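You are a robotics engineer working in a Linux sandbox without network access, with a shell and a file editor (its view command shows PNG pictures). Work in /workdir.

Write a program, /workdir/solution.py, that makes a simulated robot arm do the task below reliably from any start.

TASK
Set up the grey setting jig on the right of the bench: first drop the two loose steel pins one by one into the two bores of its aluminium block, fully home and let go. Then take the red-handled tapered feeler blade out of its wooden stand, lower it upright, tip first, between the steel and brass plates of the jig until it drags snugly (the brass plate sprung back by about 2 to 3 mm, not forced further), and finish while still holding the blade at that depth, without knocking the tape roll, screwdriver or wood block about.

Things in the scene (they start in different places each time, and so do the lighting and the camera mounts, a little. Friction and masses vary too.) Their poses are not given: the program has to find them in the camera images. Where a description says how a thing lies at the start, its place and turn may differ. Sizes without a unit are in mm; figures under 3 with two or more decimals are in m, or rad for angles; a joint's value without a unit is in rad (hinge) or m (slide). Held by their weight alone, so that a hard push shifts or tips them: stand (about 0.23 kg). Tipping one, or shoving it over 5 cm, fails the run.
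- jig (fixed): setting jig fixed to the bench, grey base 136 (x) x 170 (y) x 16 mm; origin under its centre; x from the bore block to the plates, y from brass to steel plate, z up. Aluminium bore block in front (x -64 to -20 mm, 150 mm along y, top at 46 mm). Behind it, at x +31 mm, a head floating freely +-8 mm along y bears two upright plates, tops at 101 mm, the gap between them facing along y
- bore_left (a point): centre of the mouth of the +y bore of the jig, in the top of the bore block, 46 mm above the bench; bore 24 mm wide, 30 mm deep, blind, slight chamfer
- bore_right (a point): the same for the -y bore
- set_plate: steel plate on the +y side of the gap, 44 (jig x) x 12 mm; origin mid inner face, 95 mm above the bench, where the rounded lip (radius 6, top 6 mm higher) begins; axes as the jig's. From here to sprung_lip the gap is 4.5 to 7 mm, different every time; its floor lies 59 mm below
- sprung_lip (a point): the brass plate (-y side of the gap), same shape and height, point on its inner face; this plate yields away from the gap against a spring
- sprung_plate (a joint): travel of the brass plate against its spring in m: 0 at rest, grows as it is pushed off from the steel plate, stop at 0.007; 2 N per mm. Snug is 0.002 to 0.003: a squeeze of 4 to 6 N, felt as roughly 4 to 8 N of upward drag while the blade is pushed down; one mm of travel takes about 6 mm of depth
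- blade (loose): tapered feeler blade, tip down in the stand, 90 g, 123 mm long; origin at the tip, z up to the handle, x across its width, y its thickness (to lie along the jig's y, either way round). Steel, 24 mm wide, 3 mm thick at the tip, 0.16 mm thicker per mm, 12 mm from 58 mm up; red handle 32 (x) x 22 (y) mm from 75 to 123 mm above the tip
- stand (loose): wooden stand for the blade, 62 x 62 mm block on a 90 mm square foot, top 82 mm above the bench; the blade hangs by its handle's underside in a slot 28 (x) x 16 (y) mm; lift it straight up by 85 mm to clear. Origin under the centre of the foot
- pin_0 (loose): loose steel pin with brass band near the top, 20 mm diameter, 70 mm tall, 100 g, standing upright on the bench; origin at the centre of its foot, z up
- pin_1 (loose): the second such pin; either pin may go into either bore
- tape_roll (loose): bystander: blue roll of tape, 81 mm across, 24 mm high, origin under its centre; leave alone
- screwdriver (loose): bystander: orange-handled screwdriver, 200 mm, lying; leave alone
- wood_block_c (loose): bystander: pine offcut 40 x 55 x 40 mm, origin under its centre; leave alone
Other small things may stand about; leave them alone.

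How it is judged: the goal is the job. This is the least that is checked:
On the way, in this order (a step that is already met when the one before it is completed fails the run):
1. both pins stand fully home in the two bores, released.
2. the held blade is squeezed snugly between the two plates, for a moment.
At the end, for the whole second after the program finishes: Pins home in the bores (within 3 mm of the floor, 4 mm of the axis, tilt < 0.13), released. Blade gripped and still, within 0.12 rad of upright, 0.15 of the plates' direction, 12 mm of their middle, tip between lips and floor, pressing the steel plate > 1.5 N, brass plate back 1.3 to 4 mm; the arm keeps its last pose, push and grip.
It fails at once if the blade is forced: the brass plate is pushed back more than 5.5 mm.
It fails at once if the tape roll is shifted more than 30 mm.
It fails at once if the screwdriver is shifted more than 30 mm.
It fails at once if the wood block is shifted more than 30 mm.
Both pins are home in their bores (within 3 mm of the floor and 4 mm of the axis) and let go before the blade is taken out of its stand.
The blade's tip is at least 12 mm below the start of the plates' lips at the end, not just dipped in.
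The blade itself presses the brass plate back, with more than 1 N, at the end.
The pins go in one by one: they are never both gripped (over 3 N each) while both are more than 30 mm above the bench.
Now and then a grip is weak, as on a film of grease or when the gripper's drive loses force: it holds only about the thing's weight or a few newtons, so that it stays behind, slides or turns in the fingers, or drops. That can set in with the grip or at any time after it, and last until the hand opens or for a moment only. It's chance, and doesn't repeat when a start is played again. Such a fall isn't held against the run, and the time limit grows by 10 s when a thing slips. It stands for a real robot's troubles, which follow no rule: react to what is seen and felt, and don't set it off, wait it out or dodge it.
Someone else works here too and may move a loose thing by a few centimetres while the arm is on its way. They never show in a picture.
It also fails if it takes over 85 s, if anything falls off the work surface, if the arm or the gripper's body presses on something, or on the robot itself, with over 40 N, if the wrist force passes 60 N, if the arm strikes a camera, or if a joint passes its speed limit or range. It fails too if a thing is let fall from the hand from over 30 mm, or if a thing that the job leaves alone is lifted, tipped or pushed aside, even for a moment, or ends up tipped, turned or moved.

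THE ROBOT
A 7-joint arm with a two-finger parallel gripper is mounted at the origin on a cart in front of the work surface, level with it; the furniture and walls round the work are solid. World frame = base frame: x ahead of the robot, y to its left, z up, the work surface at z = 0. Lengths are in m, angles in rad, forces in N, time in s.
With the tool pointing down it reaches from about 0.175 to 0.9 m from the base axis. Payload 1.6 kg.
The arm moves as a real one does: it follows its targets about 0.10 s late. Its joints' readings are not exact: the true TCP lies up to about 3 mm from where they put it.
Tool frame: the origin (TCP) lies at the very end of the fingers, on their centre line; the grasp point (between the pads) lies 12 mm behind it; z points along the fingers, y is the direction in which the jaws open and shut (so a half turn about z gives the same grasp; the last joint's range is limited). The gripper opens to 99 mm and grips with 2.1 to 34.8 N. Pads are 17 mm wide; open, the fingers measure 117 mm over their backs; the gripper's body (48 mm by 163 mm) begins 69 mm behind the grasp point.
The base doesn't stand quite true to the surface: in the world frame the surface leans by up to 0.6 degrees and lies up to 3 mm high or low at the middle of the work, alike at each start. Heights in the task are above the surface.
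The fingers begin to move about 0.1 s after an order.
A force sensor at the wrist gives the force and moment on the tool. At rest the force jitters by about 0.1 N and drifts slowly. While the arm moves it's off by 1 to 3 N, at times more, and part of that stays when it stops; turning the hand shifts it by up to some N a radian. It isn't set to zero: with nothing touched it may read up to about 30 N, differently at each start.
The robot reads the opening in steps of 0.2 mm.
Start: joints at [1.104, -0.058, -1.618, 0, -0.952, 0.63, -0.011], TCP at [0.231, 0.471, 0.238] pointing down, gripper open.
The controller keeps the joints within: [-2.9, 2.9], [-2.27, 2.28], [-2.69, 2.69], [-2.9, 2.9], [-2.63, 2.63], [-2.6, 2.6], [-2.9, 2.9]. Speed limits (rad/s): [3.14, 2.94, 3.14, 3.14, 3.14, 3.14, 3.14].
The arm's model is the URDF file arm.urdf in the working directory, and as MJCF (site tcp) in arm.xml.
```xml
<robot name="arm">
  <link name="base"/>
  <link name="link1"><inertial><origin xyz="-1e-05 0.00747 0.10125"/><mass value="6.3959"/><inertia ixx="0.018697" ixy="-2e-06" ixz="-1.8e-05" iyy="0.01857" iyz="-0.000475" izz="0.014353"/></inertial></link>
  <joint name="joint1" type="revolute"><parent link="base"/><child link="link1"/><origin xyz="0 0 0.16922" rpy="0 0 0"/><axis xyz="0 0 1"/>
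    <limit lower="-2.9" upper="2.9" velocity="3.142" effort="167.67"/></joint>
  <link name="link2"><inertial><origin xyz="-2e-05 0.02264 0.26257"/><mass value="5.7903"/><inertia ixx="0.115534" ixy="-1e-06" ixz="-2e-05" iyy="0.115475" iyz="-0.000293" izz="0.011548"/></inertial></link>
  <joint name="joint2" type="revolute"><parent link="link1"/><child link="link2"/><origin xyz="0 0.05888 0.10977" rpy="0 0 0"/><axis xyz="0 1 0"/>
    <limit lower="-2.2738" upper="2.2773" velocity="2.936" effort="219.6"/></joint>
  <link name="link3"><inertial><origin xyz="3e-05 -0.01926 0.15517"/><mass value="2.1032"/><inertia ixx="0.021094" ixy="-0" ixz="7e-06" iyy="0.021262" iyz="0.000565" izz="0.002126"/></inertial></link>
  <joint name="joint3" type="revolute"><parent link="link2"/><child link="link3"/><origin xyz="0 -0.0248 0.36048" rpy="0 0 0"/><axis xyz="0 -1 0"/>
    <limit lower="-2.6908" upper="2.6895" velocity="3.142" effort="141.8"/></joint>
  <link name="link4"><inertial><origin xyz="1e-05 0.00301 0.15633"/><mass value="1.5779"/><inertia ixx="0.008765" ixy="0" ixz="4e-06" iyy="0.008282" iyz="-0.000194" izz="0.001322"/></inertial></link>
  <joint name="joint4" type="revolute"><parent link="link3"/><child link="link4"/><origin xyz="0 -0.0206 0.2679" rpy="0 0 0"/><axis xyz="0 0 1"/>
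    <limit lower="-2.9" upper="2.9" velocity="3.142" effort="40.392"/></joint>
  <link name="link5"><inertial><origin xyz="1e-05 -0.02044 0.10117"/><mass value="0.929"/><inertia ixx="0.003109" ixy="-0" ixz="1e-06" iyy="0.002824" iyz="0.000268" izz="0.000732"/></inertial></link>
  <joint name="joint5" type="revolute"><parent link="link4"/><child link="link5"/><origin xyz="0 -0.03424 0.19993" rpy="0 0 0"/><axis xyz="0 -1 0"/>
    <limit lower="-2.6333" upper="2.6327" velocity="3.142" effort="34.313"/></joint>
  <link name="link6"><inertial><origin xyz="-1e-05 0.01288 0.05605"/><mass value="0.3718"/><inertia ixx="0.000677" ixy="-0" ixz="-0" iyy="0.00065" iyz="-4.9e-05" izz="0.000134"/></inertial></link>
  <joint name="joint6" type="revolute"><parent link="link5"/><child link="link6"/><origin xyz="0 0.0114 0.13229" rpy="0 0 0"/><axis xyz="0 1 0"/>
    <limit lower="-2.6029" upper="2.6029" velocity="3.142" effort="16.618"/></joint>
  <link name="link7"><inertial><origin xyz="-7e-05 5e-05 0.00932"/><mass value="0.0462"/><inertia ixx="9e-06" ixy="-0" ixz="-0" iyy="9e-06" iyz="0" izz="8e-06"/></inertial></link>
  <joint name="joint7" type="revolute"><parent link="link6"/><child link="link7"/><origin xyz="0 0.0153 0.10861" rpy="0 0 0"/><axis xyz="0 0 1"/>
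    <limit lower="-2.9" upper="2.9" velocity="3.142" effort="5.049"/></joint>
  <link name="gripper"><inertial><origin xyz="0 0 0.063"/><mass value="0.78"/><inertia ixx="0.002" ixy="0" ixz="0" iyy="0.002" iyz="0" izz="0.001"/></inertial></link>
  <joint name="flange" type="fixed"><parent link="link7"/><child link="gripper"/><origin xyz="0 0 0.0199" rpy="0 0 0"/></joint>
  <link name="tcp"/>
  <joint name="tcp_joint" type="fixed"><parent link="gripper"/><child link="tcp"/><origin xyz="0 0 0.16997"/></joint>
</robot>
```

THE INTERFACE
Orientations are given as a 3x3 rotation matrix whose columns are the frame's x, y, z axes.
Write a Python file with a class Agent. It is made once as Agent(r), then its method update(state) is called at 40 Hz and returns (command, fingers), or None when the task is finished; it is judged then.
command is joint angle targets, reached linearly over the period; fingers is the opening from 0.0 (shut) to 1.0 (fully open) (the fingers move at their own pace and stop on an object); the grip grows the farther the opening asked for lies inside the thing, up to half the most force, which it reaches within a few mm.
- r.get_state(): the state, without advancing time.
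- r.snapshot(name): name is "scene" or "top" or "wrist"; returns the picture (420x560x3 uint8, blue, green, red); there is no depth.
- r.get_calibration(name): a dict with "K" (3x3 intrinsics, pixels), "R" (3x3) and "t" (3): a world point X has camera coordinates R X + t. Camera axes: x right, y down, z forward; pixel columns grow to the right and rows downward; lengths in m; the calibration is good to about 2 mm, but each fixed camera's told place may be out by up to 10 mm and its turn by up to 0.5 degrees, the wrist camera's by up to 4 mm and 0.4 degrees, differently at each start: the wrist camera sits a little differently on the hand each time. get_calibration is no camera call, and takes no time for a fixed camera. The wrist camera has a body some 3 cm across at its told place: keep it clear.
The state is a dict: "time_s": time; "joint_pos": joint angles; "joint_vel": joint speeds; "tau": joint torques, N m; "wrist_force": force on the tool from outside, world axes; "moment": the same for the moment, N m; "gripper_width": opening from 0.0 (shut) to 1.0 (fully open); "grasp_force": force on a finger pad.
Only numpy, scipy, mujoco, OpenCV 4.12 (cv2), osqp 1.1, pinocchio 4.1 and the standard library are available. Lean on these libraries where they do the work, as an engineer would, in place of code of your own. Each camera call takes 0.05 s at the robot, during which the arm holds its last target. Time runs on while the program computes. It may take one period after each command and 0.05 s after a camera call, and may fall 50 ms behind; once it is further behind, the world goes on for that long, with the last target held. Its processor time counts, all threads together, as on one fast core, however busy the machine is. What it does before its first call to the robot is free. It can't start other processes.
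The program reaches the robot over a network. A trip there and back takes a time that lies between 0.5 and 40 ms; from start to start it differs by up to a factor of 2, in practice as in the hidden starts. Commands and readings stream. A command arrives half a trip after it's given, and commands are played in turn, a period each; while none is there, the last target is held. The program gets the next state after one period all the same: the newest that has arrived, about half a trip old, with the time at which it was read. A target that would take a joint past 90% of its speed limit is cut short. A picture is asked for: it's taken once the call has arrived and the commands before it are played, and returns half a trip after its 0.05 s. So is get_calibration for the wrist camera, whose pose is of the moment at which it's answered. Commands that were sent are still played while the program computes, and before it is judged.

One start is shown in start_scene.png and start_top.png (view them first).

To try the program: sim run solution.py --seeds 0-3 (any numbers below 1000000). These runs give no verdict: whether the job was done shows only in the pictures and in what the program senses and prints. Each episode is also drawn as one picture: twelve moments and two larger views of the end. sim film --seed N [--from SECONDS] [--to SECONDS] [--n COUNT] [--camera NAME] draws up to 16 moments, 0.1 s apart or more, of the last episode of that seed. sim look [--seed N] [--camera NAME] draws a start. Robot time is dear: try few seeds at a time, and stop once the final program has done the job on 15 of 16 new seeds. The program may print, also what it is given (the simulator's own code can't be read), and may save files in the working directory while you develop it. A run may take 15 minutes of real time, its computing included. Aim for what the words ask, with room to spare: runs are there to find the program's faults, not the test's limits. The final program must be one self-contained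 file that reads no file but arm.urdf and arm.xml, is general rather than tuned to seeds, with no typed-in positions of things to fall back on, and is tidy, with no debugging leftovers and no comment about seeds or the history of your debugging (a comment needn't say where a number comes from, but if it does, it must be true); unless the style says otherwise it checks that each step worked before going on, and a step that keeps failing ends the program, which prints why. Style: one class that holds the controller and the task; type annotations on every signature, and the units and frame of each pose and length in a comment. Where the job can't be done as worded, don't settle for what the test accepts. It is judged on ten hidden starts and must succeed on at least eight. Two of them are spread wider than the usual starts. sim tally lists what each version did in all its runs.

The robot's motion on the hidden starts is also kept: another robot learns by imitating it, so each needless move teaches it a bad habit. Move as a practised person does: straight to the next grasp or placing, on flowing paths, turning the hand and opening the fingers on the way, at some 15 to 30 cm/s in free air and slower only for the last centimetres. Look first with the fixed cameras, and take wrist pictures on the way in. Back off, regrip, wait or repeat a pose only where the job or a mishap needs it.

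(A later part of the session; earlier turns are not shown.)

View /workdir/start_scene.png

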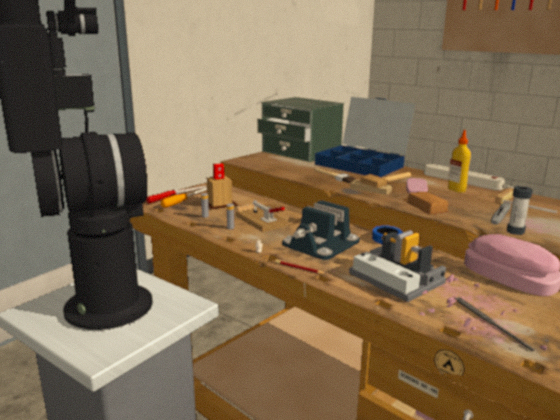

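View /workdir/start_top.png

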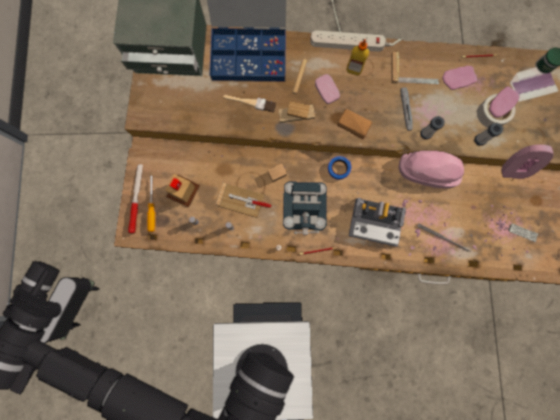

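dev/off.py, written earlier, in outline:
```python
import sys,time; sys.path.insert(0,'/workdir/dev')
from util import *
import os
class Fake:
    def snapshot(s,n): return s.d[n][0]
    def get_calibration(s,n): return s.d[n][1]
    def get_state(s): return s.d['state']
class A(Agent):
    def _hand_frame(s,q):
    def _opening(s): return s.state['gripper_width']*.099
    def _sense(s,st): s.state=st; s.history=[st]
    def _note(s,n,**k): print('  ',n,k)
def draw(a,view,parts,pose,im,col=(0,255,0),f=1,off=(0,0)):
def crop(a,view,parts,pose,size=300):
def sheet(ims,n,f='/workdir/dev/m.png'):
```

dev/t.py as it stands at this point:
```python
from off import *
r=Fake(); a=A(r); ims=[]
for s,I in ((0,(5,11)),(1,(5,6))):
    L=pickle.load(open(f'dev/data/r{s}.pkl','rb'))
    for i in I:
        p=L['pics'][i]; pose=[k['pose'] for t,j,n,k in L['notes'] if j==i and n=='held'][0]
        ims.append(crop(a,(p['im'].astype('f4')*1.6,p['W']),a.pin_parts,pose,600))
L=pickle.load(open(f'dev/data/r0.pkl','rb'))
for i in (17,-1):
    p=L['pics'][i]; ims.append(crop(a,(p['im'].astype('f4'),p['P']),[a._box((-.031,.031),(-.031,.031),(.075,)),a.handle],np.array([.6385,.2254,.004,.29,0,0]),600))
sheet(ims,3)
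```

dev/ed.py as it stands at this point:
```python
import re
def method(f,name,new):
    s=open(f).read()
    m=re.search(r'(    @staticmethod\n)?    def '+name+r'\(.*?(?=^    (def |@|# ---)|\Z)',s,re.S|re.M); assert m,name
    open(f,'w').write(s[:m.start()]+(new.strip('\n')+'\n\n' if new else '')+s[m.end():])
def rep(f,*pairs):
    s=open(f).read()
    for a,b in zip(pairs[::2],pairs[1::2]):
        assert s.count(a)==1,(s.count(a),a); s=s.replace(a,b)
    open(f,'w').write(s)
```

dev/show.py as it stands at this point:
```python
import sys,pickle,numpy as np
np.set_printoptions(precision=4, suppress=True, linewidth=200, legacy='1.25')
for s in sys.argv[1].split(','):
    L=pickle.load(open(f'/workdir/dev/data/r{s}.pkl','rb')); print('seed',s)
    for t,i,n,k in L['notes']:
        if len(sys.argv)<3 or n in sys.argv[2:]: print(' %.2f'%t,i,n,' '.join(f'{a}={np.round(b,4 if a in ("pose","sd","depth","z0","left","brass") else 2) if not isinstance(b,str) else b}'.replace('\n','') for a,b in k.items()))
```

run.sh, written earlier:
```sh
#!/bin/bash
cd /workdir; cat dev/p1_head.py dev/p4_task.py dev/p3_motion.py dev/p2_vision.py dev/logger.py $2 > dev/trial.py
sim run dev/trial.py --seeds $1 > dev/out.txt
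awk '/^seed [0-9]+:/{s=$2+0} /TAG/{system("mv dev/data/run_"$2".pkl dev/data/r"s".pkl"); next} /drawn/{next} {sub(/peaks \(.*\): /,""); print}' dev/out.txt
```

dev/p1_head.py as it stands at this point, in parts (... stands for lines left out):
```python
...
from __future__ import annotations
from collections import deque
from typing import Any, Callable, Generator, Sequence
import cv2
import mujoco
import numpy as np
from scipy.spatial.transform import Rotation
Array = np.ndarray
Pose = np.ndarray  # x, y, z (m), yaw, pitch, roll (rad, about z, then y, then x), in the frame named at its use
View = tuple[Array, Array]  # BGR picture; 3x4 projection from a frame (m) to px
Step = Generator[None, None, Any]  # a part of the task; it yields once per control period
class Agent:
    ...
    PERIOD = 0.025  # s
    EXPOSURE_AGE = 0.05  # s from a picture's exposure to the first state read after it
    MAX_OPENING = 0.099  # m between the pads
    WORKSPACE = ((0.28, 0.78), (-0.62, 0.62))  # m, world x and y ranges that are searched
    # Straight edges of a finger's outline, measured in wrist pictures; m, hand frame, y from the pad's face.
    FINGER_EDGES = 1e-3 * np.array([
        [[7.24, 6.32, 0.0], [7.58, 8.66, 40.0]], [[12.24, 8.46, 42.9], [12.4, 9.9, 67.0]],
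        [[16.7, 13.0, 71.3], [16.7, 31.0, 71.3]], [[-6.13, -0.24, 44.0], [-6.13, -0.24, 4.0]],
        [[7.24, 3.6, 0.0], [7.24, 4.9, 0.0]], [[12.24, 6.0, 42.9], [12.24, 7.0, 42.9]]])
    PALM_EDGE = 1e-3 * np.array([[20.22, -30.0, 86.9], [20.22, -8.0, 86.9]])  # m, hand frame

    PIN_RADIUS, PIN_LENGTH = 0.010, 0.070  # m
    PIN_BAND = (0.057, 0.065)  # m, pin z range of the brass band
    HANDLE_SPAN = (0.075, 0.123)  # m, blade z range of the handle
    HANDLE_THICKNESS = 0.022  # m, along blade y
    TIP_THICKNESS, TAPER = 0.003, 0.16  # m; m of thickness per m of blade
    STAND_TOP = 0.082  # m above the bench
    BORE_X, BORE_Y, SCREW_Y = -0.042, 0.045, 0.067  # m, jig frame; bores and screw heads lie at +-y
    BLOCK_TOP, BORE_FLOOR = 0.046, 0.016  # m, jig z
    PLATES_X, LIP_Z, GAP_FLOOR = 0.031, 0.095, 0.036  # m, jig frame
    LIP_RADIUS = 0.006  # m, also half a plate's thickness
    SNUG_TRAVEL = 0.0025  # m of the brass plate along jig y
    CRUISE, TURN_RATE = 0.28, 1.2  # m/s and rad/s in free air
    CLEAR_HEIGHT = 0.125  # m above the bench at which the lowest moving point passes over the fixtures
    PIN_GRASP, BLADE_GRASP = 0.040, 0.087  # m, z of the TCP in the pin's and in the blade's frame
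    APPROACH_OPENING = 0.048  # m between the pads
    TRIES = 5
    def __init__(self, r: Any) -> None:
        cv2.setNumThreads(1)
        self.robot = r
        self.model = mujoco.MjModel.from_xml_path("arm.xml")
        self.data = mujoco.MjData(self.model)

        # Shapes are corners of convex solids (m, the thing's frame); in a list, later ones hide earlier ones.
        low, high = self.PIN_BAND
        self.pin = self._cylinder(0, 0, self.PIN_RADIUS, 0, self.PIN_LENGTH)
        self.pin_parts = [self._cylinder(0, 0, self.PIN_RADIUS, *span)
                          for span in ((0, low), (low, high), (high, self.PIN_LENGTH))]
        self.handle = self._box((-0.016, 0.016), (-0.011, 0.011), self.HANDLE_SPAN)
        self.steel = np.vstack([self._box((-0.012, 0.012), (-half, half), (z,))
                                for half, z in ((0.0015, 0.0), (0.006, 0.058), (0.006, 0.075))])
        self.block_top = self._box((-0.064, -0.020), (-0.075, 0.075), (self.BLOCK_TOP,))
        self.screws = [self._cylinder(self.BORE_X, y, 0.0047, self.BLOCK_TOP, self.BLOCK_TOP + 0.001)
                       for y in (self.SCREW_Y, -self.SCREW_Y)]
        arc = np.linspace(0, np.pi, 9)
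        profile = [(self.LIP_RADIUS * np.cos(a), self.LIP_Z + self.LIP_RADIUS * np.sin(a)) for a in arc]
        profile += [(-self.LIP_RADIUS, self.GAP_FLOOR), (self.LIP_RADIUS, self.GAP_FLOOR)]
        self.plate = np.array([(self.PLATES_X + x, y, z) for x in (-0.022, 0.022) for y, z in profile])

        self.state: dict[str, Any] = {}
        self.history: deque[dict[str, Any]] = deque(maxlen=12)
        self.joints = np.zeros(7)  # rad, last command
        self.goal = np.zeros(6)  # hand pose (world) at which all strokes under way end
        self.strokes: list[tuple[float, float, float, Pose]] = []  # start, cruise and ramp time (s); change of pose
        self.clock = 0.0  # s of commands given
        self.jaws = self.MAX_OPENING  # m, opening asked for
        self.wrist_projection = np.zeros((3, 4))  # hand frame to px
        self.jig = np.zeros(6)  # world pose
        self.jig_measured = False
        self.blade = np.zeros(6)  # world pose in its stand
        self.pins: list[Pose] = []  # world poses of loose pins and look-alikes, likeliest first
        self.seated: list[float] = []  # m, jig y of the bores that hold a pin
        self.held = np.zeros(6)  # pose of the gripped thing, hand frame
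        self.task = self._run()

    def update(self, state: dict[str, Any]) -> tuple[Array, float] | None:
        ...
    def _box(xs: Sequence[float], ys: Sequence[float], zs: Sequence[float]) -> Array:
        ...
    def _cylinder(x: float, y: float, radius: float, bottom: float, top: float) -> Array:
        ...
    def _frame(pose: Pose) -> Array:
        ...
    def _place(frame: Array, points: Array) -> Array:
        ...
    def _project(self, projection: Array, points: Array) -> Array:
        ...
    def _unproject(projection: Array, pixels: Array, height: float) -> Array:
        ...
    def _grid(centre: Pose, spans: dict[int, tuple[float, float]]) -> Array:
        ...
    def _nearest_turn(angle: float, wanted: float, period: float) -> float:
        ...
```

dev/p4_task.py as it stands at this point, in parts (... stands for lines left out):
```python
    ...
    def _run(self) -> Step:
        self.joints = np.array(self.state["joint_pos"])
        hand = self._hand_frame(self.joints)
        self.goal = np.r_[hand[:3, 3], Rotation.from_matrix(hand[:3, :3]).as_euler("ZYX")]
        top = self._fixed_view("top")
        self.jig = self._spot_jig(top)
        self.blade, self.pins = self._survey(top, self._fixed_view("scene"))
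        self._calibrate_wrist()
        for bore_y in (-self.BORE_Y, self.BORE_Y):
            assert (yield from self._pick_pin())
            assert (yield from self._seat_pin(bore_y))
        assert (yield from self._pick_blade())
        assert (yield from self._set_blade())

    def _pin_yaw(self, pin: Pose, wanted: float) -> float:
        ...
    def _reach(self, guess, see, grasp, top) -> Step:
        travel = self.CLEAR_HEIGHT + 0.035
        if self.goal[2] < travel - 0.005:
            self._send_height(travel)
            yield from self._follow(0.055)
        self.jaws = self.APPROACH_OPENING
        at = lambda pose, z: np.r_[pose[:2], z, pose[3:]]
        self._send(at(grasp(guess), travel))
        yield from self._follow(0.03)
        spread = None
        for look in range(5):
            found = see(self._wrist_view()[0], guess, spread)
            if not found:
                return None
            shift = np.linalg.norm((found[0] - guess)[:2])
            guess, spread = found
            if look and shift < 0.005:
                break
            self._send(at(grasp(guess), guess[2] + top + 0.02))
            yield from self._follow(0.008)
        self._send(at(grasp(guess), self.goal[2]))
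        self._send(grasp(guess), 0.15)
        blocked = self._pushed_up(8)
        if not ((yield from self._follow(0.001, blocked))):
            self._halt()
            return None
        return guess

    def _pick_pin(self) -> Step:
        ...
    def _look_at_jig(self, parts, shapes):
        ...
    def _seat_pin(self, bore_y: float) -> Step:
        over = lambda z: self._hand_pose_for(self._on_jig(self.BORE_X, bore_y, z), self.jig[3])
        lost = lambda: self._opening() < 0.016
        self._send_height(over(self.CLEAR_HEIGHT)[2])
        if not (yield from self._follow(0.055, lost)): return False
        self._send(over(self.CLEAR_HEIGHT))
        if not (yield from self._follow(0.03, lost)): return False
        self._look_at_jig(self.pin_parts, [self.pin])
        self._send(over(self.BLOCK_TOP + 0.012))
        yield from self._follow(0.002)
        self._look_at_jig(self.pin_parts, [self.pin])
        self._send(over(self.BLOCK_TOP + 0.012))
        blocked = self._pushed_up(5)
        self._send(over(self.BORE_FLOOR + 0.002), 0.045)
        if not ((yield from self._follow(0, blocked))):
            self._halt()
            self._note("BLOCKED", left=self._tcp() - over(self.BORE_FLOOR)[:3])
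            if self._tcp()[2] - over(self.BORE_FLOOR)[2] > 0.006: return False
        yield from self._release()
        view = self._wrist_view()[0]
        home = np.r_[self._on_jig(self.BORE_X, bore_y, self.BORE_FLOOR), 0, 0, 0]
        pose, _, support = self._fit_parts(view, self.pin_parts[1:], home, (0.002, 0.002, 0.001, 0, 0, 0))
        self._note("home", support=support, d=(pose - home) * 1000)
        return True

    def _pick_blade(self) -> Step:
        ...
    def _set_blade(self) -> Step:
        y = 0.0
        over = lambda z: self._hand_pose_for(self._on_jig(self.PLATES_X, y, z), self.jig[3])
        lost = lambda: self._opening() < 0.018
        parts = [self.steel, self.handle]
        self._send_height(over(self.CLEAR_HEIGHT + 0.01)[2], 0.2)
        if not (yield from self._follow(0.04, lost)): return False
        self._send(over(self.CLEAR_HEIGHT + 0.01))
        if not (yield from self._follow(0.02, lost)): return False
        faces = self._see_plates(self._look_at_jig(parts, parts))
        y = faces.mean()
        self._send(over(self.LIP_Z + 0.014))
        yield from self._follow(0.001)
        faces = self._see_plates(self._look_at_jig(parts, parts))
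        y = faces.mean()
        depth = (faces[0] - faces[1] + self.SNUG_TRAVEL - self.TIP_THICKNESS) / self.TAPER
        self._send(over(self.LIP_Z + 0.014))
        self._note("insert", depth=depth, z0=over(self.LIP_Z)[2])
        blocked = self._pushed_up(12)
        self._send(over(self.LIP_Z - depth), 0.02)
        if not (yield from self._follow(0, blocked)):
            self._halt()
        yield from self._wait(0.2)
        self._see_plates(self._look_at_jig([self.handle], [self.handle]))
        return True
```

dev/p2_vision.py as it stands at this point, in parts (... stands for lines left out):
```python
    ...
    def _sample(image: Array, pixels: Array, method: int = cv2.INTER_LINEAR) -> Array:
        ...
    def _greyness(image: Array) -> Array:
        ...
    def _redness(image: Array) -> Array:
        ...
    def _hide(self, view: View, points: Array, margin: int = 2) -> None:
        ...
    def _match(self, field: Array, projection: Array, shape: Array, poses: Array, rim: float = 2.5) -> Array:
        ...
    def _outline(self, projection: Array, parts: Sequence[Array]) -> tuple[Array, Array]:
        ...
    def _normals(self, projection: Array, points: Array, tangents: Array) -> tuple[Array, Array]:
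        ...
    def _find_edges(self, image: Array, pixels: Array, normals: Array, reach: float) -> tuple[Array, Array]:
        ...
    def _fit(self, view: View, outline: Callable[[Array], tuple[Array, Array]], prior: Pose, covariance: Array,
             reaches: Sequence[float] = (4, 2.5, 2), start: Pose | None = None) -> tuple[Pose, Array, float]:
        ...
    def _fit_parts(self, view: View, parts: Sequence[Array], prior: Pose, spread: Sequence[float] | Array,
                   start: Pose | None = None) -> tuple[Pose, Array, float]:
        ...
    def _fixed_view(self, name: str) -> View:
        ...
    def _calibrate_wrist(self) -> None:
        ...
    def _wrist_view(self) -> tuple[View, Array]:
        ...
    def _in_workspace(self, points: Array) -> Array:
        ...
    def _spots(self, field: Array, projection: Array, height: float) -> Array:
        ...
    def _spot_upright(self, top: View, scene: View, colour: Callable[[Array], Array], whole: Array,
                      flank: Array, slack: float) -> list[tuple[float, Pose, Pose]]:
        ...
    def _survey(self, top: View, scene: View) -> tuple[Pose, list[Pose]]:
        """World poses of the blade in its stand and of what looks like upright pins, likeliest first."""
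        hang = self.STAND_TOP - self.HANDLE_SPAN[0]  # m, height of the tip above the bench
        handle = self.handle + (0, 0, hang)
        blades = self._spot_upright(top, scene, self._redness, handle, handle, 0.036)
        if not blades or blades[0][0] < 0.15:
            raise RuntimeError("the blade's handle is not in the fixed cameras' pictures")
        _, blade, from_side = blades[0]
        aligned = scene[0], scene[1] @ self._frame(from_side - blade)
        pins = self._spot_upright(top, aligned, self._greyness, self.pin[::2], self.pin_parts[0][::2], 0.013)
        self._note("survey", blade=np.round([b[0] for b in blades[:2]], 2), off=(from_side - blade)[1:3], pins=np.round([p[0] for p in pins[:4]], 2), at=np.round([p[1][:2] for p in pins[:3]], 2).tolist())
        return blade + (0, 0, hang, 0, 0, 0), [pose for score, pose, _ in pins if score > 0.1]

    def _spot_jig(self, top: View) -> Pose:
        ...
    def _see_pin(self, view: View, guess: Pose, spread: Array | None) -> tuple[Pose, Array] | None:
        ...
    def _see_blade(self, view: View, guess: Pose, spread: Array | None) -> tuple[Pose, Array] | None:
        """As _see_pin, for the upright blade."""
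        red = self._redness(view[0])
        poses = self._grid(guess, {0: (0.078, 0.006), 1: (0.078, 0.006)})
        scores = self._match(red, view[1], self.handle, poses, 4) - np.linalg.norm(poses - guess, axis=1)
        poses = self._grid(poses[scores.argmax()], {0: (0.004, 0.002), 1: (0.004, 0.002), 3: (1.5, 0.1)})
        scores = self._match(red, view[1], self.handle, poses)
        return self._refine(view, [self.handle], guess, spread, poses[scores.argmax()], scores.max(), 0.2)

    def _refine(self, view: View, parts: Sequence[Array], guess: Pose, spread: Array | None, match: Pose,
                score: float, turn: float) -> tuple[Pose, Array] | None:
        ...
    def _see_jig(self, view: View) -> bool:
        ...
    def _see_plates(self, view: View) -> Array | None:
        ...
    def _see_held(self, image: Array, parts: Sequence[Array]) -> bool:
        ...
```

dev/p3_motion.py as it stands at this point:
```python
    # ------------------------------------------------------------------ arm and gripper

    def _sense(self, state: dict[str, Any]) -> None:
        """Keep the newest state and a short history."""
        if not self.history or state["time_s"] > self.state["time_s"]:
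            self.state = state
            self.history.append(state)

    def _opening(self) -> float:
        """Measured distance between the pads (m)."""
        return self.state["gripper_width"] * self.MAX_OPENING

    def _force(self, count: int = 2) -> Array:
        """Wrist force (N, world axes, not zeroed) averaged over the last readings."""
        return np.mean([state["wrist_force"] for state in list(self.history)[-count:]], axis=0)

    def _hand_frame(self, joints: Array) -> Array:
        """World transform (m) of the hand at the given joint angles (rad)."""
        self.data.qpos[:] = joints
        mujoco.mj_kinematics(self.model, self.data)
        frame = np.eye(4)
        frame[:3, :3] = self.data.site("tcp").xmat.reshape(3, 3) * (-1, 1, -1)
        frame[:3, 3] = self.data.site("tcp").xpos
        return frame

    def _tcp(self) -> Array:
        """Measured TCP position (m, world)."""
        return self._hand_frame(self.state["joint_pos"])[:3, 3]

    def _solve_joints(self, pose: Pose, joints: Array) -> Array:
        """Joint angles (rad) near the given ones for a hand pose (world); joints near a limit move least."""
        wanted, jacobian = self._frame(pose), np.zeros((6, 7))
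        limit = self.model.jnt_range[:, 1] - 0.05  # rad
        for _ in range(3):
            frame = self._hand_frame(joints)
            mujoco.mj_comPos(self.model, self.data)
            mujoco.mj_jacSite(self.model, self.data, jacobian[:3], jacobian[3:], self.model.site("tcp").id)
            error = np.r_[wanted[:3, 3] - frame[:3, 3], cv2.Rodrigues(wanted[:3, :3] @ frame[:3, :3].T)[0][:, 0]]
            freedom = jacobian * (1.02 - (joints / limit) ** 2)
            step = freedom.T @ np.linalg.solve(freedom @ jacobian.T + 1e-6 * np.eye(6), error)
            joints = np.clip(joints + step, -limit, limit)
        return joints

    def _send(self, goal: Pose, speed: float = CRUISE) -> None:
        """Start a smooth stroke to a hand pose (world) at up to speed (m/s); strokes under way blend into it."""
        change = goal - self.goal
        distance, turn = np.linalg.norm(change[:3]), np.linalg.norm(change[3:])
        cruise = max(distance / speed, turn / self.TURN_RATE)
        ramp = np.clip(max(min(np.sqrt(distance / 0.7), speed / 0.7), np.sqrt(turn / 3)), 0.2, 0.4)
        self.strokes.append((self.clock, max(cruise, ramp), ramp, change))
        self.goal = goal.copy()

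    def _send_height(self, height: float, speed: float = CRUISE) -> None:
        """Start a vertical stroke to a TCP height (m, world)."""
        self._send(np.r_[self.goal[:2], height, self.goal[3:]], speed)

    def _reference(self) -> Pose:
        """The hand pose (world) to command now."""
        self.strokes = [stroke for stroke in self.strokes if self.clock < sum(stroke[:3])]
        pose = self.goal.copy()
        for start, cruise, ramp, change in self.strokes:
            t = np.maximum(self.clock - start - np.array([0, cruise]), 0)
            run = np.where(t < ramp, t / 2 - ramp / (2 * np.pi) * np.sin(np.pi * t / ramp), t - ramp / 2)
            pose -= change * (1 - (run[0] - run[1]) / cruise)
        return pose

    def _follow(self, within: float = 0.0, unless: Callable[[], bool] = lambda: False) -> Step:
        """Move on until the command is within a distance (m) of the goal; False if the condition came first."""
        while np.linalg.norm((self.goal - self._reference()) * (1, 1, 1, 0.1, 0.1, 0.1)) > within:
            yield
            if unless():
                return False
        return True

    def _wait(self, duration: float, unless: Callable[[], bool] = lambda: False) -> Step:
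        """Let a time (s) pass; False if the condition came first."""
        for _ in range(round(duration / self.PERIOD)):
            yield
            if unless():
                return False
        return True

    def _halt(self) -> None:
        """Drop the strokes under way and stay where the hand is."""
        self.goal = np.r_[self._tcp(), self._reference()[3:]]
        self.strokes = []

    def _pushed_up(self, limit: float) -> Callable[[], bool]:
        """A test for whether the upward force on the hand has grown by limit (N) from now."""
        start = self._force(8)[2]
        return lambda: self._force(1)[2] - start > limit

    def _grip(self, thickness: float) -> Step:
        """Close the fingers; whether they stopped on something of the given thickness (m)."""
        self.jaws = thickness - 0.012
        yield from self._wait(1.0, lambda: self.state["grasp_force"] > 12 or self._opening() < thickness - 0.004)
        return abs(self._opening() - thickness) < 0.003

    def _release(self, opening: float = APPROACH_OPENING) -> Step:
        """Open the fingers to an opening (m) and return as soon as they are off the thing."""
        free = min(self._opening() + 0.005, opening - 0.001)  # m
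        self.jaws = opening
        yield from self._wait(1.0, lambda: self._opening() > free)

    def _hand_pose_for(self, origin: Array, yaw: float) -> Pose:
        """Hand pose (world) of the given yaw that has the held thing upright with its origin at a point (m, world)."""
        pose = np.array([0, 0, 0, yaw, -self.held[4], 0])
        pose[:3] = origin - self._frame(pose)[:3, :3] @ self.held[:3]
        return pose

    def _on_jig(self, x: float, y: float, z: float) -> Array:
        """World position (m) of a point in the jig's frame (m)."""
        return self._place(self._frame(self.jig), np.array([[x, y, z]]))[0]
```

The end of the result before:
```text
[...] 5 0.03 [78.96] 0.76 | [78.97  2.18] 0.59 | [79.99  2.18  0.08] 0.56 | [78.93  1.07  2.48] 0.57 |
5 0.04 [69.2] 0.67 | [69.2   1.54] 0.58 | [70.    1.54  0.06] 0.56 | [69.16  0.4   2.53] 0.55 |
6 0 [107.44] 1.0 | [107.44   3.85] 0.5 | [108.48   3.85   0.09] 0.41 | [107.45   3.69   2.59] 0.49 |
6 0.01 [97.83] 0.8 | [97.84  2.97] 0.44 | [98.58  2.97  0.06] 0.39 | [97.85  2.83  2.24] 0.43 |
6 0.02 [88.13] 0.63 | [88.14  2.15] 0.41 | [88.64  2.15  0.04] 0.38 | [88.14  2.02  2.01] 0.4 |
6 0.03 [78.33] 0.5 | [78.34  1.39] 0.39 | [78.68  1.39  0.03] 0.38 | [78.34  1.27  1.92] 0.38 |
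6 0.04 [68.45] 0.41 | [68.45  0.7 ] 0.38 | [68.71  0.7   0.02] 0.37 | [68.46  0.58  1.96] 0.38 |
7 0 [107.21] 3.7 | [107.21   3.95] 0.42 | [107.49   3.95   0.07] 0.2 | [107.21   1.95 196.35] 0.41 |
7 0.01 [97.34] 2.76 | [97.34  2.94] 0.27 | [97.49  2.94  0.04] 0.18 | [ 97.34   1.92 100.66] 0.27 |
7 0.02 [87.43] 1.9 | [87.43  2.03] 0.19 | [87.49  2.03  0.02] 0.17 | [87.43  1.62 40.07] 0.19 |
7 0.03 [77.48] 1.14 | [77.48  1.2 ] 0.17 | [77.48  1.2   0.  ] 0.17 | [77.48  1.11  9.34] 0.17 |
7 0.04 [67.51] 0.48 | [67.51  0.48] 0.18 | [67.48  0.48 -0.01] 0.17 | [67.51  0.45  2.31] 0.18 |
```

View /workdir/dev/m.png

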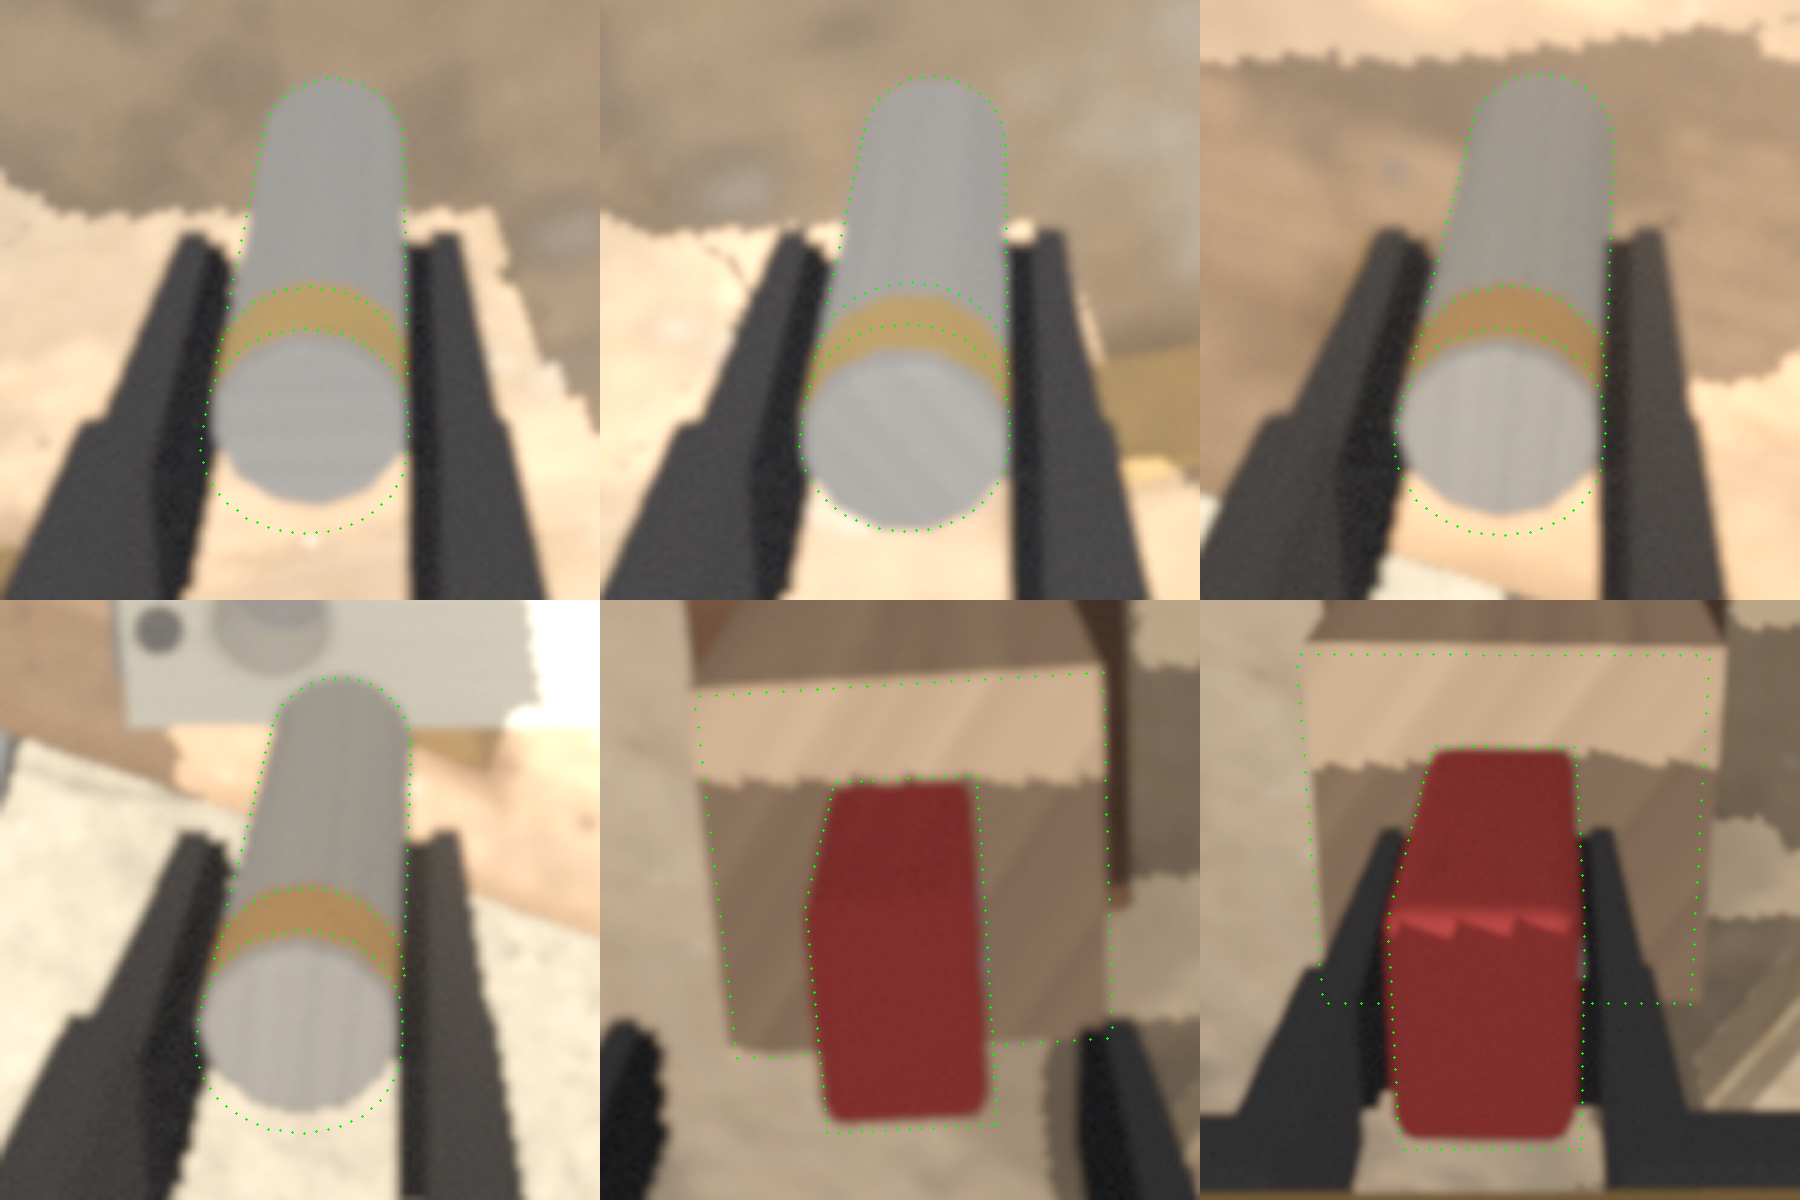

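```bash
cd /workdir; cat > dev/t.py <<'E'
from off import *
r=Fake(); a=A(r); V=[]
def view(p):
    r.d={'wrist':(p['im'],0),'state':p['state']}; a.wrist_projection=p['W']; return a._wrist_view()[0][0]
for s,I in ((0,(5,6,11,12)),(1,(5,6,11,12))):
    L=pickle.load(open(f'dev/data/r{s}.pkl','rb')); V+=[(view(L['pics'][i]),L['pics'][i]['W']) for i in I]
R=[]
for rad in (.0097,.00985,.01):
  for lo in (.059,.06,.061,.062,.063):
    for hi in (.067,.068,.069,.0698):
        parts=[a._cylinder(0,0,rad,*s) for s in ((0,lo),(lo,hi),(hi,.07))]; o=[]
        for v in V:
            p=np.array([0,0,-.04,0,0,0.]); sp=(.003,.001,.005,0,.02,0)
            x=a._fit_parts(v,parts,p,sp); x=a._fit_parts(v,parts,p,sp,x[0]); P=v[1]@a._frame(x[0]); off,w=a._find_edges(v[0],*a._normals(P,*a._outline(P,parts)),2)
            o.append(np.r_[np.mean(np.minimum(abs(off[w>.5]),1)),x[2],x[0][[0,1,2,4]]*1000])
        R.append((np.mean(o,0)[0],rad,lo,hi,np.array(o)))
R.sort(key=lambda x:x[0])
for x in R[:6]: print(x[:4],x[4].mean(0))
print(R[0][4])
L=pickle.load(open(f'dev/data/r0.pkl','rb'))
for rr in (0.001,.002,.003,.004):
    dirs=np.array([d for d in a._box((0,1),(0,1),(0,1)) if d.any()],float); dirs/=np.linalg.norm(dirs,axis=1,keepdims=True)
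    H=np.vstack([(np.array([.016,.011,.024])-rr+rr*dirs)*s for s in a._box((-1,1),(-1,1),(-1,1))])+[0,0,.099]
    for i in (15,16,17,-1):
        v=view(L['pics'][i]),L['pics'][i]['P']; p=np.array([.6385,.2254,.004,.29,0,0]); sp=(.005,.005,.01,.1,0,0)
        x=a._fit_parts(v,[H],p,sp); x=a._fit_parts(v,[H],p,sp,x[0]); y=a._fit_parts(v,[a._box((-.031,.031),(-.031,.031),(.075,))],p,sp); print(rr,i,x[0][:4],round(x[2],2),y[0][:4],round(y[2],2))
E
python3 dev/t.py
cat > dev/dyn2.py <<'E'
from off import *
from scipy.optimize import least_squares
a=A(Fake()); runs=[]; dt=.005
for s in (0,1):
    log=pickle.load(open(f'dev/data/r{s}.pkl','rb'))['log'][:-30]; q=log[0][0]['joint_pos']; C=[]
    for st,p,_ in log: q=a._solve_joints(p,q) if 0 else Agent._solve_joints(b:=globals().setdefault('b',Agent(None)),p,q); C.append(q)
    tc=np.array([l[0]['time_s'] for l in log]); Q=np.array([l[0]['joint_pos'] for l in log]); tt=[];cc=[]
    for i in range(1,len(tc)-1): tt+=[tc[i+1]-.0249,tc[i+1]]; cc+=[C[i-1],C[i]]
    t=np.arange(.5,tc[-1],dt); Ms=[]
    for x in t:
        D.qpos[:]=[np.interp(x,tc,Q[:,j]) for j in range(7)]; mujoco.mj_forward(M,D); F=np.zeros((7,7))
        for k in range(7): mujoco.mj_mulM(M,D,F[k],np.eye(7)[k])
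        Ms.append(np.linalg.inv(F[:3,:3]))
    runs.append((t,np.array(tt),np.array(cc)[:,:3],tc,Q[:,:3],Ms))
def sim(x):
    E=[]
    for k,(t,tt,cc,tc,Q,Ms) in enumerate(runs):
        c=np.array([np.interp(t-x[12+k],tt,cc[:,j]) for j in range(3)]).T; q=c[0].copy(); v=q*0; I=q*0; f=q.copy(); o=[]
        for ci,Mi in zip(c,Ms):
            fd=(ci-f)/max(x[14],dt); f=f+fd*dt; e=f-q; I+=e*dt
            v=v+dt*Mi@(x[:3]*(e+x[3:6]*(x[15]*fd-v)+x[6:9]*I)-x[9:12]*np.tanh(v/.01)); q=q+dt*v; o.append(q)
        o=np.array(o); E.append(np.array([np.interp(tc,t,o[:,j]) for j in range(3)]).T-Q)
    return np.vstack(E).ravel()*1000
x0=np.r_[2400,3000,1800,[.06]*3,[.5]*3,[.5]*3,.02,.02,.02,.1]
s=least_squares(sim,x0,x_scale=x0,max_nfev=25); print(s.x,s.fun.reshape(-1,3).std(0))
E
python3 dev/dyn2.py
```

```text
(np.float64(0.23365872786672692), 0.01, 0.059, 0.069) [  0.2337   0.9865  -1.0441   0.2792 -43.3699   0.5476]
(np.float64(0.234460821993622), 0.01, 0.063, 0.069) [  0.2345   0.7762  -0.4252   0.2296 -41.6434  -6.5513]
(np.float64(0.2354580853193053), 0.00985, 0.063, 0.0698) [  0.2355   0.7796   0.6393   0.0478 -39.36     4.2649]
(np.float64(0.2370519906773921), 0.01, 0.063, 0.0698) [  0.2371   0.7836  -0.0562   0.1369 -40.6682   0.875 ]
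(np.float64(0.23765900205581622), 0.0097, 0.063, 0.0698) [  0.2377   0.778    1.297   -0.0379 -38.1202   7.6605]
(np.float64(0.23867987192214452), 0.01, 0.06, 0.0698) [  0.2387   0.9702  -0.4267   0.1453 -41.7777  11.9833]
[[  0.2949   0.9848  -1.9539   0.3682 -46.7214   0.7927]
 [  0.2233   0.9916  -3.0327   0.4368 -47.5473   8.8088]
 [  0.249    1.      -0.5803   0.2351 -41.6877   0.117 ]
 [  0.1848   0.9431  -0.6569   0.1002 -40.8498   8.573 ]
 [  0.2118   1.      -0.7052   0.1995 -43.7883  -4.4884]
 [  0.2467   0.9983  -1.0218   0.2169 -44.0541  -2.2419]
 [  0.1949   1.      -0.1582   0.352  -41.0924  -3.6171]
 [  0.264    0.9743  -0.2439   0.3248 -41.2185  -3.5632]]
0.001 15 [ 0.6352  0.2298 -0.0058  0.2983] 0.89 [0.6405 0.226  0.0089 0.2939] 0.72
0.001 16 [ 0.6354  0.226  -0.0024  0.283 ] 0.87 [0.6401 0.2265 0.0072 0.2876] 0.82
0.001 17 [ 0.6361  0.2257 -0.0012  0.2911] 0.96 [0.6402 0.2265 0.0068 0.2876] 0.87
0.001 -1 [0.6372 0.2258 0.0017 0.2753] 0.94 [0.6415 0.2246 0.0069 0.2805] 0.83
0.002 15 [ 0.6366  0.2287 -0.0018  0.2998] 0.96 [0.6405 0.226  0.0089 0.2939] 0.72
0.002 16 [ 0.6364  0.2262 -0.0001  0.284 ] 0.9 [0.6401 0.2265 0.0072 0.2876] 0.82
0.002 17 [0.6371 0.226  0.0011 0.2904] 1.0 [0.6402 0.2265 0.0068 0.2876] 0.87
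0.002 -1 [0.6385 0.226  0.0038 0.2774] 1.0 [0.6415 0.2246 0.0069 0.2805] 0.83
0.003 15 [0.638  0.2276 0.0023 0.2983] 0.96 [0.6405 0.226  0.0089 0.2939] 0.72
0.003 16 [0.6381 0.2264 0.0036 0.2805] 0.86 [0.6401 0.2265 0.0072 0.2876] 0.82
0.003 17 [0.6383 0.2262 0.0037 0.2869] 1.0 [0.6402 0.2265 0.0068 0.2876] 0.87
0.003 -1 [0.6398 0.2263 0.0058 0.2827] 1.0 [0.6415 0.2246 0.0069 0.2805] 0.83
0.004 15 [0.6393 0.2266 0.006  0.302 ] 0.96 [0.6405 0.226  0.0089 0.2939] 0.72
0.004 16 [0.6396 0.2266 0.0069 0.2787] 0.79 [0.6401 0.2265 0.0072 0.2876] 0.82
0.004 17 [0.6398 0.2266 0.0069 0.2787] 0.95 [0.6402 0.2265 0.0068 0.2876] 0.87
0.004 -1 [0.6412 0.2266 0.008  0.2865] 1.0 [0.6415 0.2246 0.0069 0.2805] 0.83
[20386.0991  4764.7232 11544.1224     0.0966     0.1016     0.0795     0.0066     0.1225     0.292      0.5443    -0.081      0.821      0.1195     0.1204
     0.0041     1.0792] [2.0127 1.6298 1.5808]
```

```bash
cd /workdir/dev; python3 - <<'E'
from ed import *
rep('p1_head.py',"PIN_BAND = (0.057, 0.065)","PIN_BAND = (0.0595, 0.069)","PIN_RADIUS, PIN_LENGTH = 0.010, 0.070  # m","PIN_RADIUS, PIN_LENGTH = 0.0098, 0.070  # m, the radius as the cameras and fingers measure it",
"        self.handle = self._box((-0.016, 0.016), (-0.011, 0.011), self.HANDLE_SPAN)\n",
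'''        rounding = self._box((0, 1), (0, 1), (0, 1))[1:]
        corner = (0.016, 0.011, 0.024) + 0.0036 * (rounding / np.linalg.norm(rounding, axis=1, keepdims=True) - 1)
        self.handle = np.vstack([corner * signs + (0, 0, np.mean(self.HANDLE_SPAN))
                                 for signs in self._box((-1, 1), (-1, 1), (-1, 1))])
        self.handle_corners = self.handle[6::7]
''',"list[tuple[float, float, float, Pose]] = []  # start, cruise and ramp time (s); change of pose","list[tuple[float, float, Pose]] = []  # start and cruise time (s), change of pose (world)",
"    CLEAR_HEIGHT","    RAMPS = (0.45, 0.12)  # s over which speed and acceleration build up; quicker ones make the arm sway\n    CLEAR_HEIGHT")
rep('p2_vision.py',"handle = self.handle + (0, 0, hang)","handle = self.handle_corners + (0, 0, hang)","view[1], self.handle, poses, 4)","view[1], self.handle_corners, poses, 4)","view[1], self.handle, poses)","view[1], self.handle_corners, poses)")
f='p3_motion.py'
method(f,'_send','''
    def _send(self, goal: Pose, speed: float = CRUISE) -> None:
        """Start a smooth stroke to a hand pose (world) at up to speed (m/s); strokes under way blend into it."""
        change = goal - self.goal
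        cruise = max(np.linalg.norm(change[:3]) / speed, np.linalg.norm(change[3:]) / self.TURN_RATE, self.PERIOD)
        self.strokes.append((self.clock, cruise, change))
        self.goal = goal.copy()
''')
method(f,'_reference','''
    def _reference(self) -> Pose:
        """The hand pose (world) to command now: each stroke is a steady move averaged over both ramp times."""
        self.strokes = [stroke for stroke in self.strokes if self.clock < sum(stroke[:2]) + sum(self.RAMPS)]
        pose, picks = self.goal.copy(), self._box((0, 1), (0, 1), (0, 1))
        for start, cruise, change in self.strokes:
            spans = np.array([cruise, *self.RAMPS])
            done = (-1) ** picks.sum(1) @ (self.clock - start - picks @ spans).clip(0) ** 3 / (6 * spans.prod())
            pose -= change * (1 - done)
        return pose
''')
f='p4_task.py'
method(f,'_reach','''
    def _arc(self, goal, travel, unless=lambda: False, corner=0.06):
        if self.goal[2] < travel - 0.005:
            self._send_height(travel)
            if not (yield from self._follow(corner, unless)): return False
        self._send(np.r_[goal[:2], travel, goal[3:]])
        if not (yield from self._follow(0.08, unless)): return False
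        self._send(goal)
        return (yield from self._follow(0.001, unless))

    def _reach(self, guess, see, grasp, top) -> Step:
        self.jaws = self.APPROACH_OPENING
        hover = lambda: np.r_[grasp(guess)[:2], guess[2] + top + 0.028, grasp(guess)[3:]]
        yield from self._arc(hover(), self.CLEAR_HEIGHT + 0.035)
        spread = None
        for look in range(5):
            found = see(self._wrist_view()[0], guess, spread)
            if not found:
                return None
            shift = np.linalg.norm((found[0] - guess)[:2])
            self._note("shift", d=1000 * (found[0] - guess)[:3])
            guess, spread = found
            self._send(np.r_[hover()[:2], self.goal[2], hover()[3:]])
            if shift < 0.03:
                break
            yield from self._follow(0.002)
        yield from self._follow(0.015)
        self._send(grasp(guess), 0.2)
        blocked = self._pushed_up(8)
        if not ((yield from self._follow(0.0005, blocked))):
            self._halt()
            return None
        return guess
''')
rep(f,'''        self._send_height(over(self.CLEAR_HEIGHT)[2])
        if not (yield from self._follow(0.055, lost)): return False
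        self._send(over(self.CLEAR_HEIGHT))
        if not (yield from self._follow(0.03, lost)): return False
        self._look_at_jig(self.pin_parts, [self.pin])
        self._send(over(self.BLOCK_TOP + 0.012))
        yield from self._follow(0.002)
        self._look_at_jig(self.pin_parts, [self.pin])
        self._send(over(self.BLOCK_TOP + 0.012))
''','''        if not (yield from self._arc(over(self.BLOCK_TOP + (0.014 if self.jig_measured else 0.04)), over(self.CLEAR_HEIGHT)[2], lost)): return False
        for _ in range(3):
            self._look_at_jig(self.pin_parts, [self.pin])
            far = np.linalg.norm((over(self.BLOCK_TOP + 0.014) - self.goal)[:3]) > 0.005
            self._send(over(self.BLOCK_TOP + 0.014))
            if not far: break
            yield from self._follow(0.001)
''','''        self._send_height(over(self.CLEAR_HEIGHT + 0.01)[2], 0.2)
        if not (yield from self._follow(0.04, lost)): return False
        self._send(over(self.CLEAR_HEIGHT + 0.01))
        if not (yield from self._follow(0.02, lost)): return False
        faces = self._see_plates(self._look_at_jig(parts, parts))
        y = faces.mean()
        self._send(over(self.LIP_Z + 0.014))
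        yield from self._follow(0.001)
''','''        if not (yield from self._arc(over(self.LIP_Z + 0.025), over(self.CLEAR_HEIGHT + 0.015)[2], lost, 0.05)): return False
''',"            assert (yield from self._pick_pin())\n            assert (yield from self._seat_pin(bore_y))\n        assert (yield from self._pick_blade())\n        assert (yield from self._set_blade())\n",
'''            if not ((yield from self._pick_pin()) and (yield from self._seat_pin(bore_y))):
                print("pin fail", self.state["time_s"]); self._halt(); yield from self._wait(1.5); return
        if not ((yield from self._pick_blade()) and (yield from self._set_blade())):
            print("blade fail", self.state["time_s"]); self._halt(); yield from self._wait(1.5)
''')
E
./run.sh 0-3; python3 show.py 0,1,2,3
```

```text
seed 0: ran (27.31 s)
  {'wrist_N': 2.12, 'joint_speed': 0.2}
  printed:
     next(self.task)
        ~~~~^^^^^^^^^^^
      File "/workdir/dev/trial.py", line 177, in _run
        if not ((yield from self._pick_blade()) and (yield from self._set_blade())):
                                                     ^^^^^^^^^^^^^^^^^^^^^^^^^^^^
      File "/workdir/dev/trial.py", line 285, in _set_blade
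        y = faces.mean()
            ^^^^^^^^^^
    AttributeError: 'NoneType' object has no attribute 'mean'
    
seed 1: ran (5.23 s)
  {'wrist_N': 0.68, 'joint_speed': 0.18}
  printed:
    pin fail 2.2333
seed 2: ran (24.83 s)
  {'wrist_N': 1.9, 'joint_speed': 0.19}; upsets: ['pin_0 was moved 19 mm at 1.9 s']
  printed:
    blade fail 21.8333
seed 3: ran (5.72 s)
  {'wrist_N': 0.65, 'joint_speed': 0.2}; upsets: ['pin_0 was moved 25 mm at 1.5 s']
  printed:
    pin fail 2.7167
4 run
seed 0
 0.00 1 survey blade=[0.68 0.03] off=[0.   0.01] pins=[0.41 0.4  0.24 0.12] at=[[0.5  0.12] [0.47 0.07] [0.56 0.03]]
 2.58 3 refine score=0.5600000023841858 support=0.9 pose=[ 0.4907  0.1252 -0.0043 -0.      0.      0.    ] sd=[0.0007 0.0003 0.0016 0.    ]
 2.58 3 shift d=[-5.4   0.71 -4.33]
 3.73 4 held support=0.98 pose=[-0.0009  0.     -0.0398  0.      0.0045  0.    ] d=[-0.69  0.03  0.37  0.    4.51  0.  ]
 6.87 5 held support=0.95 pose=[-0.0012  0.0001 -0.0398  0.      0.0091  0.    ] d=[-0.32  0.07  0.03 -0.    4.56  0.  ]
 6.87 5 jig support=0.82 pose=[ 0.4714 -0.37   -0.0033 -0.2921  0.     -0.    ] d=[-1.52 -1.52 -3.26  3.79  0.   -0.  ]
 7.51 6 held support=0.86 pose=[-0.0008  0.0001 -0.0393  0.      0.0081  0.    ] d=[ 0.41 -0.    0.44  0.   -0.97  0.  ]
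 7.51 6 jig support=0.79 pose=[ 0.4713 -0.3699 -0.0037 -0.2933  0.     -0.    ] d=[-0.1   0.08 -0.4  -1.19  0.   -0.  ]
 9.28 7 home support=0.31 d=[-1.74  0.09  0.32  0.   -0.   -0.  ]
 12.19 8 refine score=0.5299999713897705 support=0.86 pose=[ 0.4644  0.0668 -0.0043  0.      0.      0.    ] sd=[0.0007 0.0003 0.0016 0.    ]
 12.19 8 shift d=[-6.24  0.58 -4.25]
 13.33 9 held support=0.95 pose=[-0.0008  0.0001 -0.0401  0.      0.0054  0.    ] d=[-0.6   0.07  0.06  0.    5.42  0.  ]
 16.00 10 held support=0.83 pose=[-0.0007  0.0002 -0.0398  0.      0.0063  0.    ] d=[0.14 0.1  0.31 0.   0.88 0.  ]
 16.00 10 jig support=0.56 pose=[ 0.4714 -0.369  -0.0037 -0.2849  0.     -0.    ] d=[ 0.05  0.89 -0.07  8.39 -0.   -0.  ]
 17.77 11 home support=0.88 d=[ 1.69 -1.04 -1.1   0.    0.    0.  ]
 20.84 12 refine score=0.8500000238418579 support=0.96 pose=[ 0.6393  0.2267  0.0056  0.2834 -0.      0.    ] sd=[0.0005 0.0002 0.0011 0.0161]
 20.84 12 shift d=[-7.27  1.11 -1.36]
 22.38 13 held support=1.0 pose=[ 0.0005  0.     -0.0859  0.     -0.0059 -0.    ] d=[ 0.59  0.03  1.15  0.   -5.91 -0.  ]
 25.80 14 held support=0.64 pose=[ 0.001  -0.0001 -0.0857  0.     -0.0087 -0.    ] d=[ 0.45 -0.18  0.23  0.   -2.75 -0.  ]
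 25.80 14 jig support=0.59 pose=[ 0.4728 -0.3703 -0.0019 -0.2929  0.     -0.    ] d=[ 1.38 -1.23  1.81 -7.93  0.   -0.  ]
 25.80 14 plates sup=[0.08 1.  ] faces=[13.64 -0.9 ] gap=14.54 brass=[-0.0005 -0.0069  0.0001  0.0002 -0.     -0.    ]
seed 1
 0.00 1 survey blade=[0.86 0.03] off=[-0.02  0.01] pins=[0.28 0.28 0.04 0.03] at=[[ 0.46  0.22] [ 0.46  0.11] [ 0.39 -0.05]]
 2.23 3 refine score=0.3400000035762787 support=0.43 pose=[ 0.4609  0.2047  0.0008  0.     -0.     -0.    ] sd=[0.0009 0.0003 0.0022 0.    ]
 2.23 3 refine score=0.28999999165534973 support=0.02 pose=[ 0.3857  0.1753  0.0001 -0.     -0.      0.    ] sd=[0.0042 0.0014 0.003  0.    ]
seed 2
 0.00 1 survey blade=[0.75 0.02] off=[0.02 0.  ] pins=[0.46 0.42 0.13 0.05] at=[[ 0.5   0.11] [ 0.51  0.18] [ 0.4  -0.06]]
 2.61 3 refine score=0.5699999928474426 support=0.92 pose=[ 0.5037  0.0991 -0.0045  0.      0.      0.    ] sd=[0.0006 0.0002 0.0016 0.    ]
 2.61 3 shift d=[  7.05 -11.89  -4.5 ]
 3.74 4 held support=0.97 pose=[-0.0011  0.0001 -0.04   -0.      0.0079  0.    ] d=[-0.96  0.1   0.18 -0.    7.95  0.  ]
 6.86 5 held support=0.88 pose=[-0.0014  0.0002 -0.0399  0.      0.0127  0.    ] d=[-0.21  0.07  0.13  0.    4.7   0.  ]
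 6.86 5 jig support=0.96 pose=[ 0.4567 -0.3818 -0.0029 -0.2456  0.     -0.    ] d=[-6.06 -3.19 -2.88 -2.84  0.   -0.  ]
 7.49 6 held support=0.88 pose=[-0.001   0.0002 -0.0396  0.      0.0116  0.    ] d=[ 0.33 -0.    0.29 -0.   -1.09  0.  ]
 7.49 6 jig support=0.92 pose=[ 0.4567 -0.3816 -0.003  -0.2444  0.     -0.    ] d=[ 0.03  0.23 -0.15  1.21  0.   -0.  ]
 9.26 7 home support=0.85 d=[ 1.34 -0.37 -1.6  -0.   -0.   -0.  ]
 12.65 8 refine score=0.5099999904632568 support=0.88 pose=[ 0.5018  0.1772 -0.0024 -0.      0.      0.    ] sd=[0.0008 0.0003 0.0016 0.    ]
 12.65 8 shift d=[-7.33 -2.   -2.42]
 13.79 9 held support=1.0 pose=[-0.0008  0.     -0.0404 -0.      0.0103  0.    ] d=[-0.65  0.05 -0.27 -0.   10.28  0.  ]
 16.91 10 held support=0.87 pose=[-0.001   0.0002 -0.0405 -0.      0.0123 -0.    ] d=[-0.16  0.19 -0.08 -0.    2.01 -0.  ]
 16.91 10 jig support=0.79 pose=[ 0.4565 -0.3809 -0.004  -0.2469  0.     -0.    ] d=[-0.14  0.76 -0.94 -2.49  0.    0.  ]
 18.67 11 home support=0.86 d=[ 1.54 -1.88 -1.3  -0.    0.    0.  ]
 21.83 12 refine score=0.550000011920929 support=0.21 pose=[ 0.6619  0.2216  0.006  -0.1224  0.      0.    ] sd=[0.0012 0.0003 0.0021 0.0338]
seed 3
 0.00 1 survey blade=[0.78 0.04] off=[0.01 0.  ] pins=[0.45 0.42 0.2  0.02] at=[[ 0.48  0.06] [ 0.47  0.25] [ 0.39 -0.07]]
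 2.72 3 refine score=0.4300000071525574 support=0.48 pose=[ 0.4709  0.0854 -0.0015 -0.      0.      0.    ] sd=[0.0011 0.0004 0.0024 0.    ]
 2.72 3 refine score=0.23999999463558197 support=0.42 pose=[ 0.4635  0.0875  0.0008 -0.     -0.      0.    ] sd=[0.0012 0.0004 0.0025 0.    ]
 2.72 3 refine score=0.27000001072883606 support=0.3 pose=[ 0.561   0.0336 -0.0008  0.     -0.     -0.    ] sd=[0.0002 0.0004 0.0022 0.    ]
```

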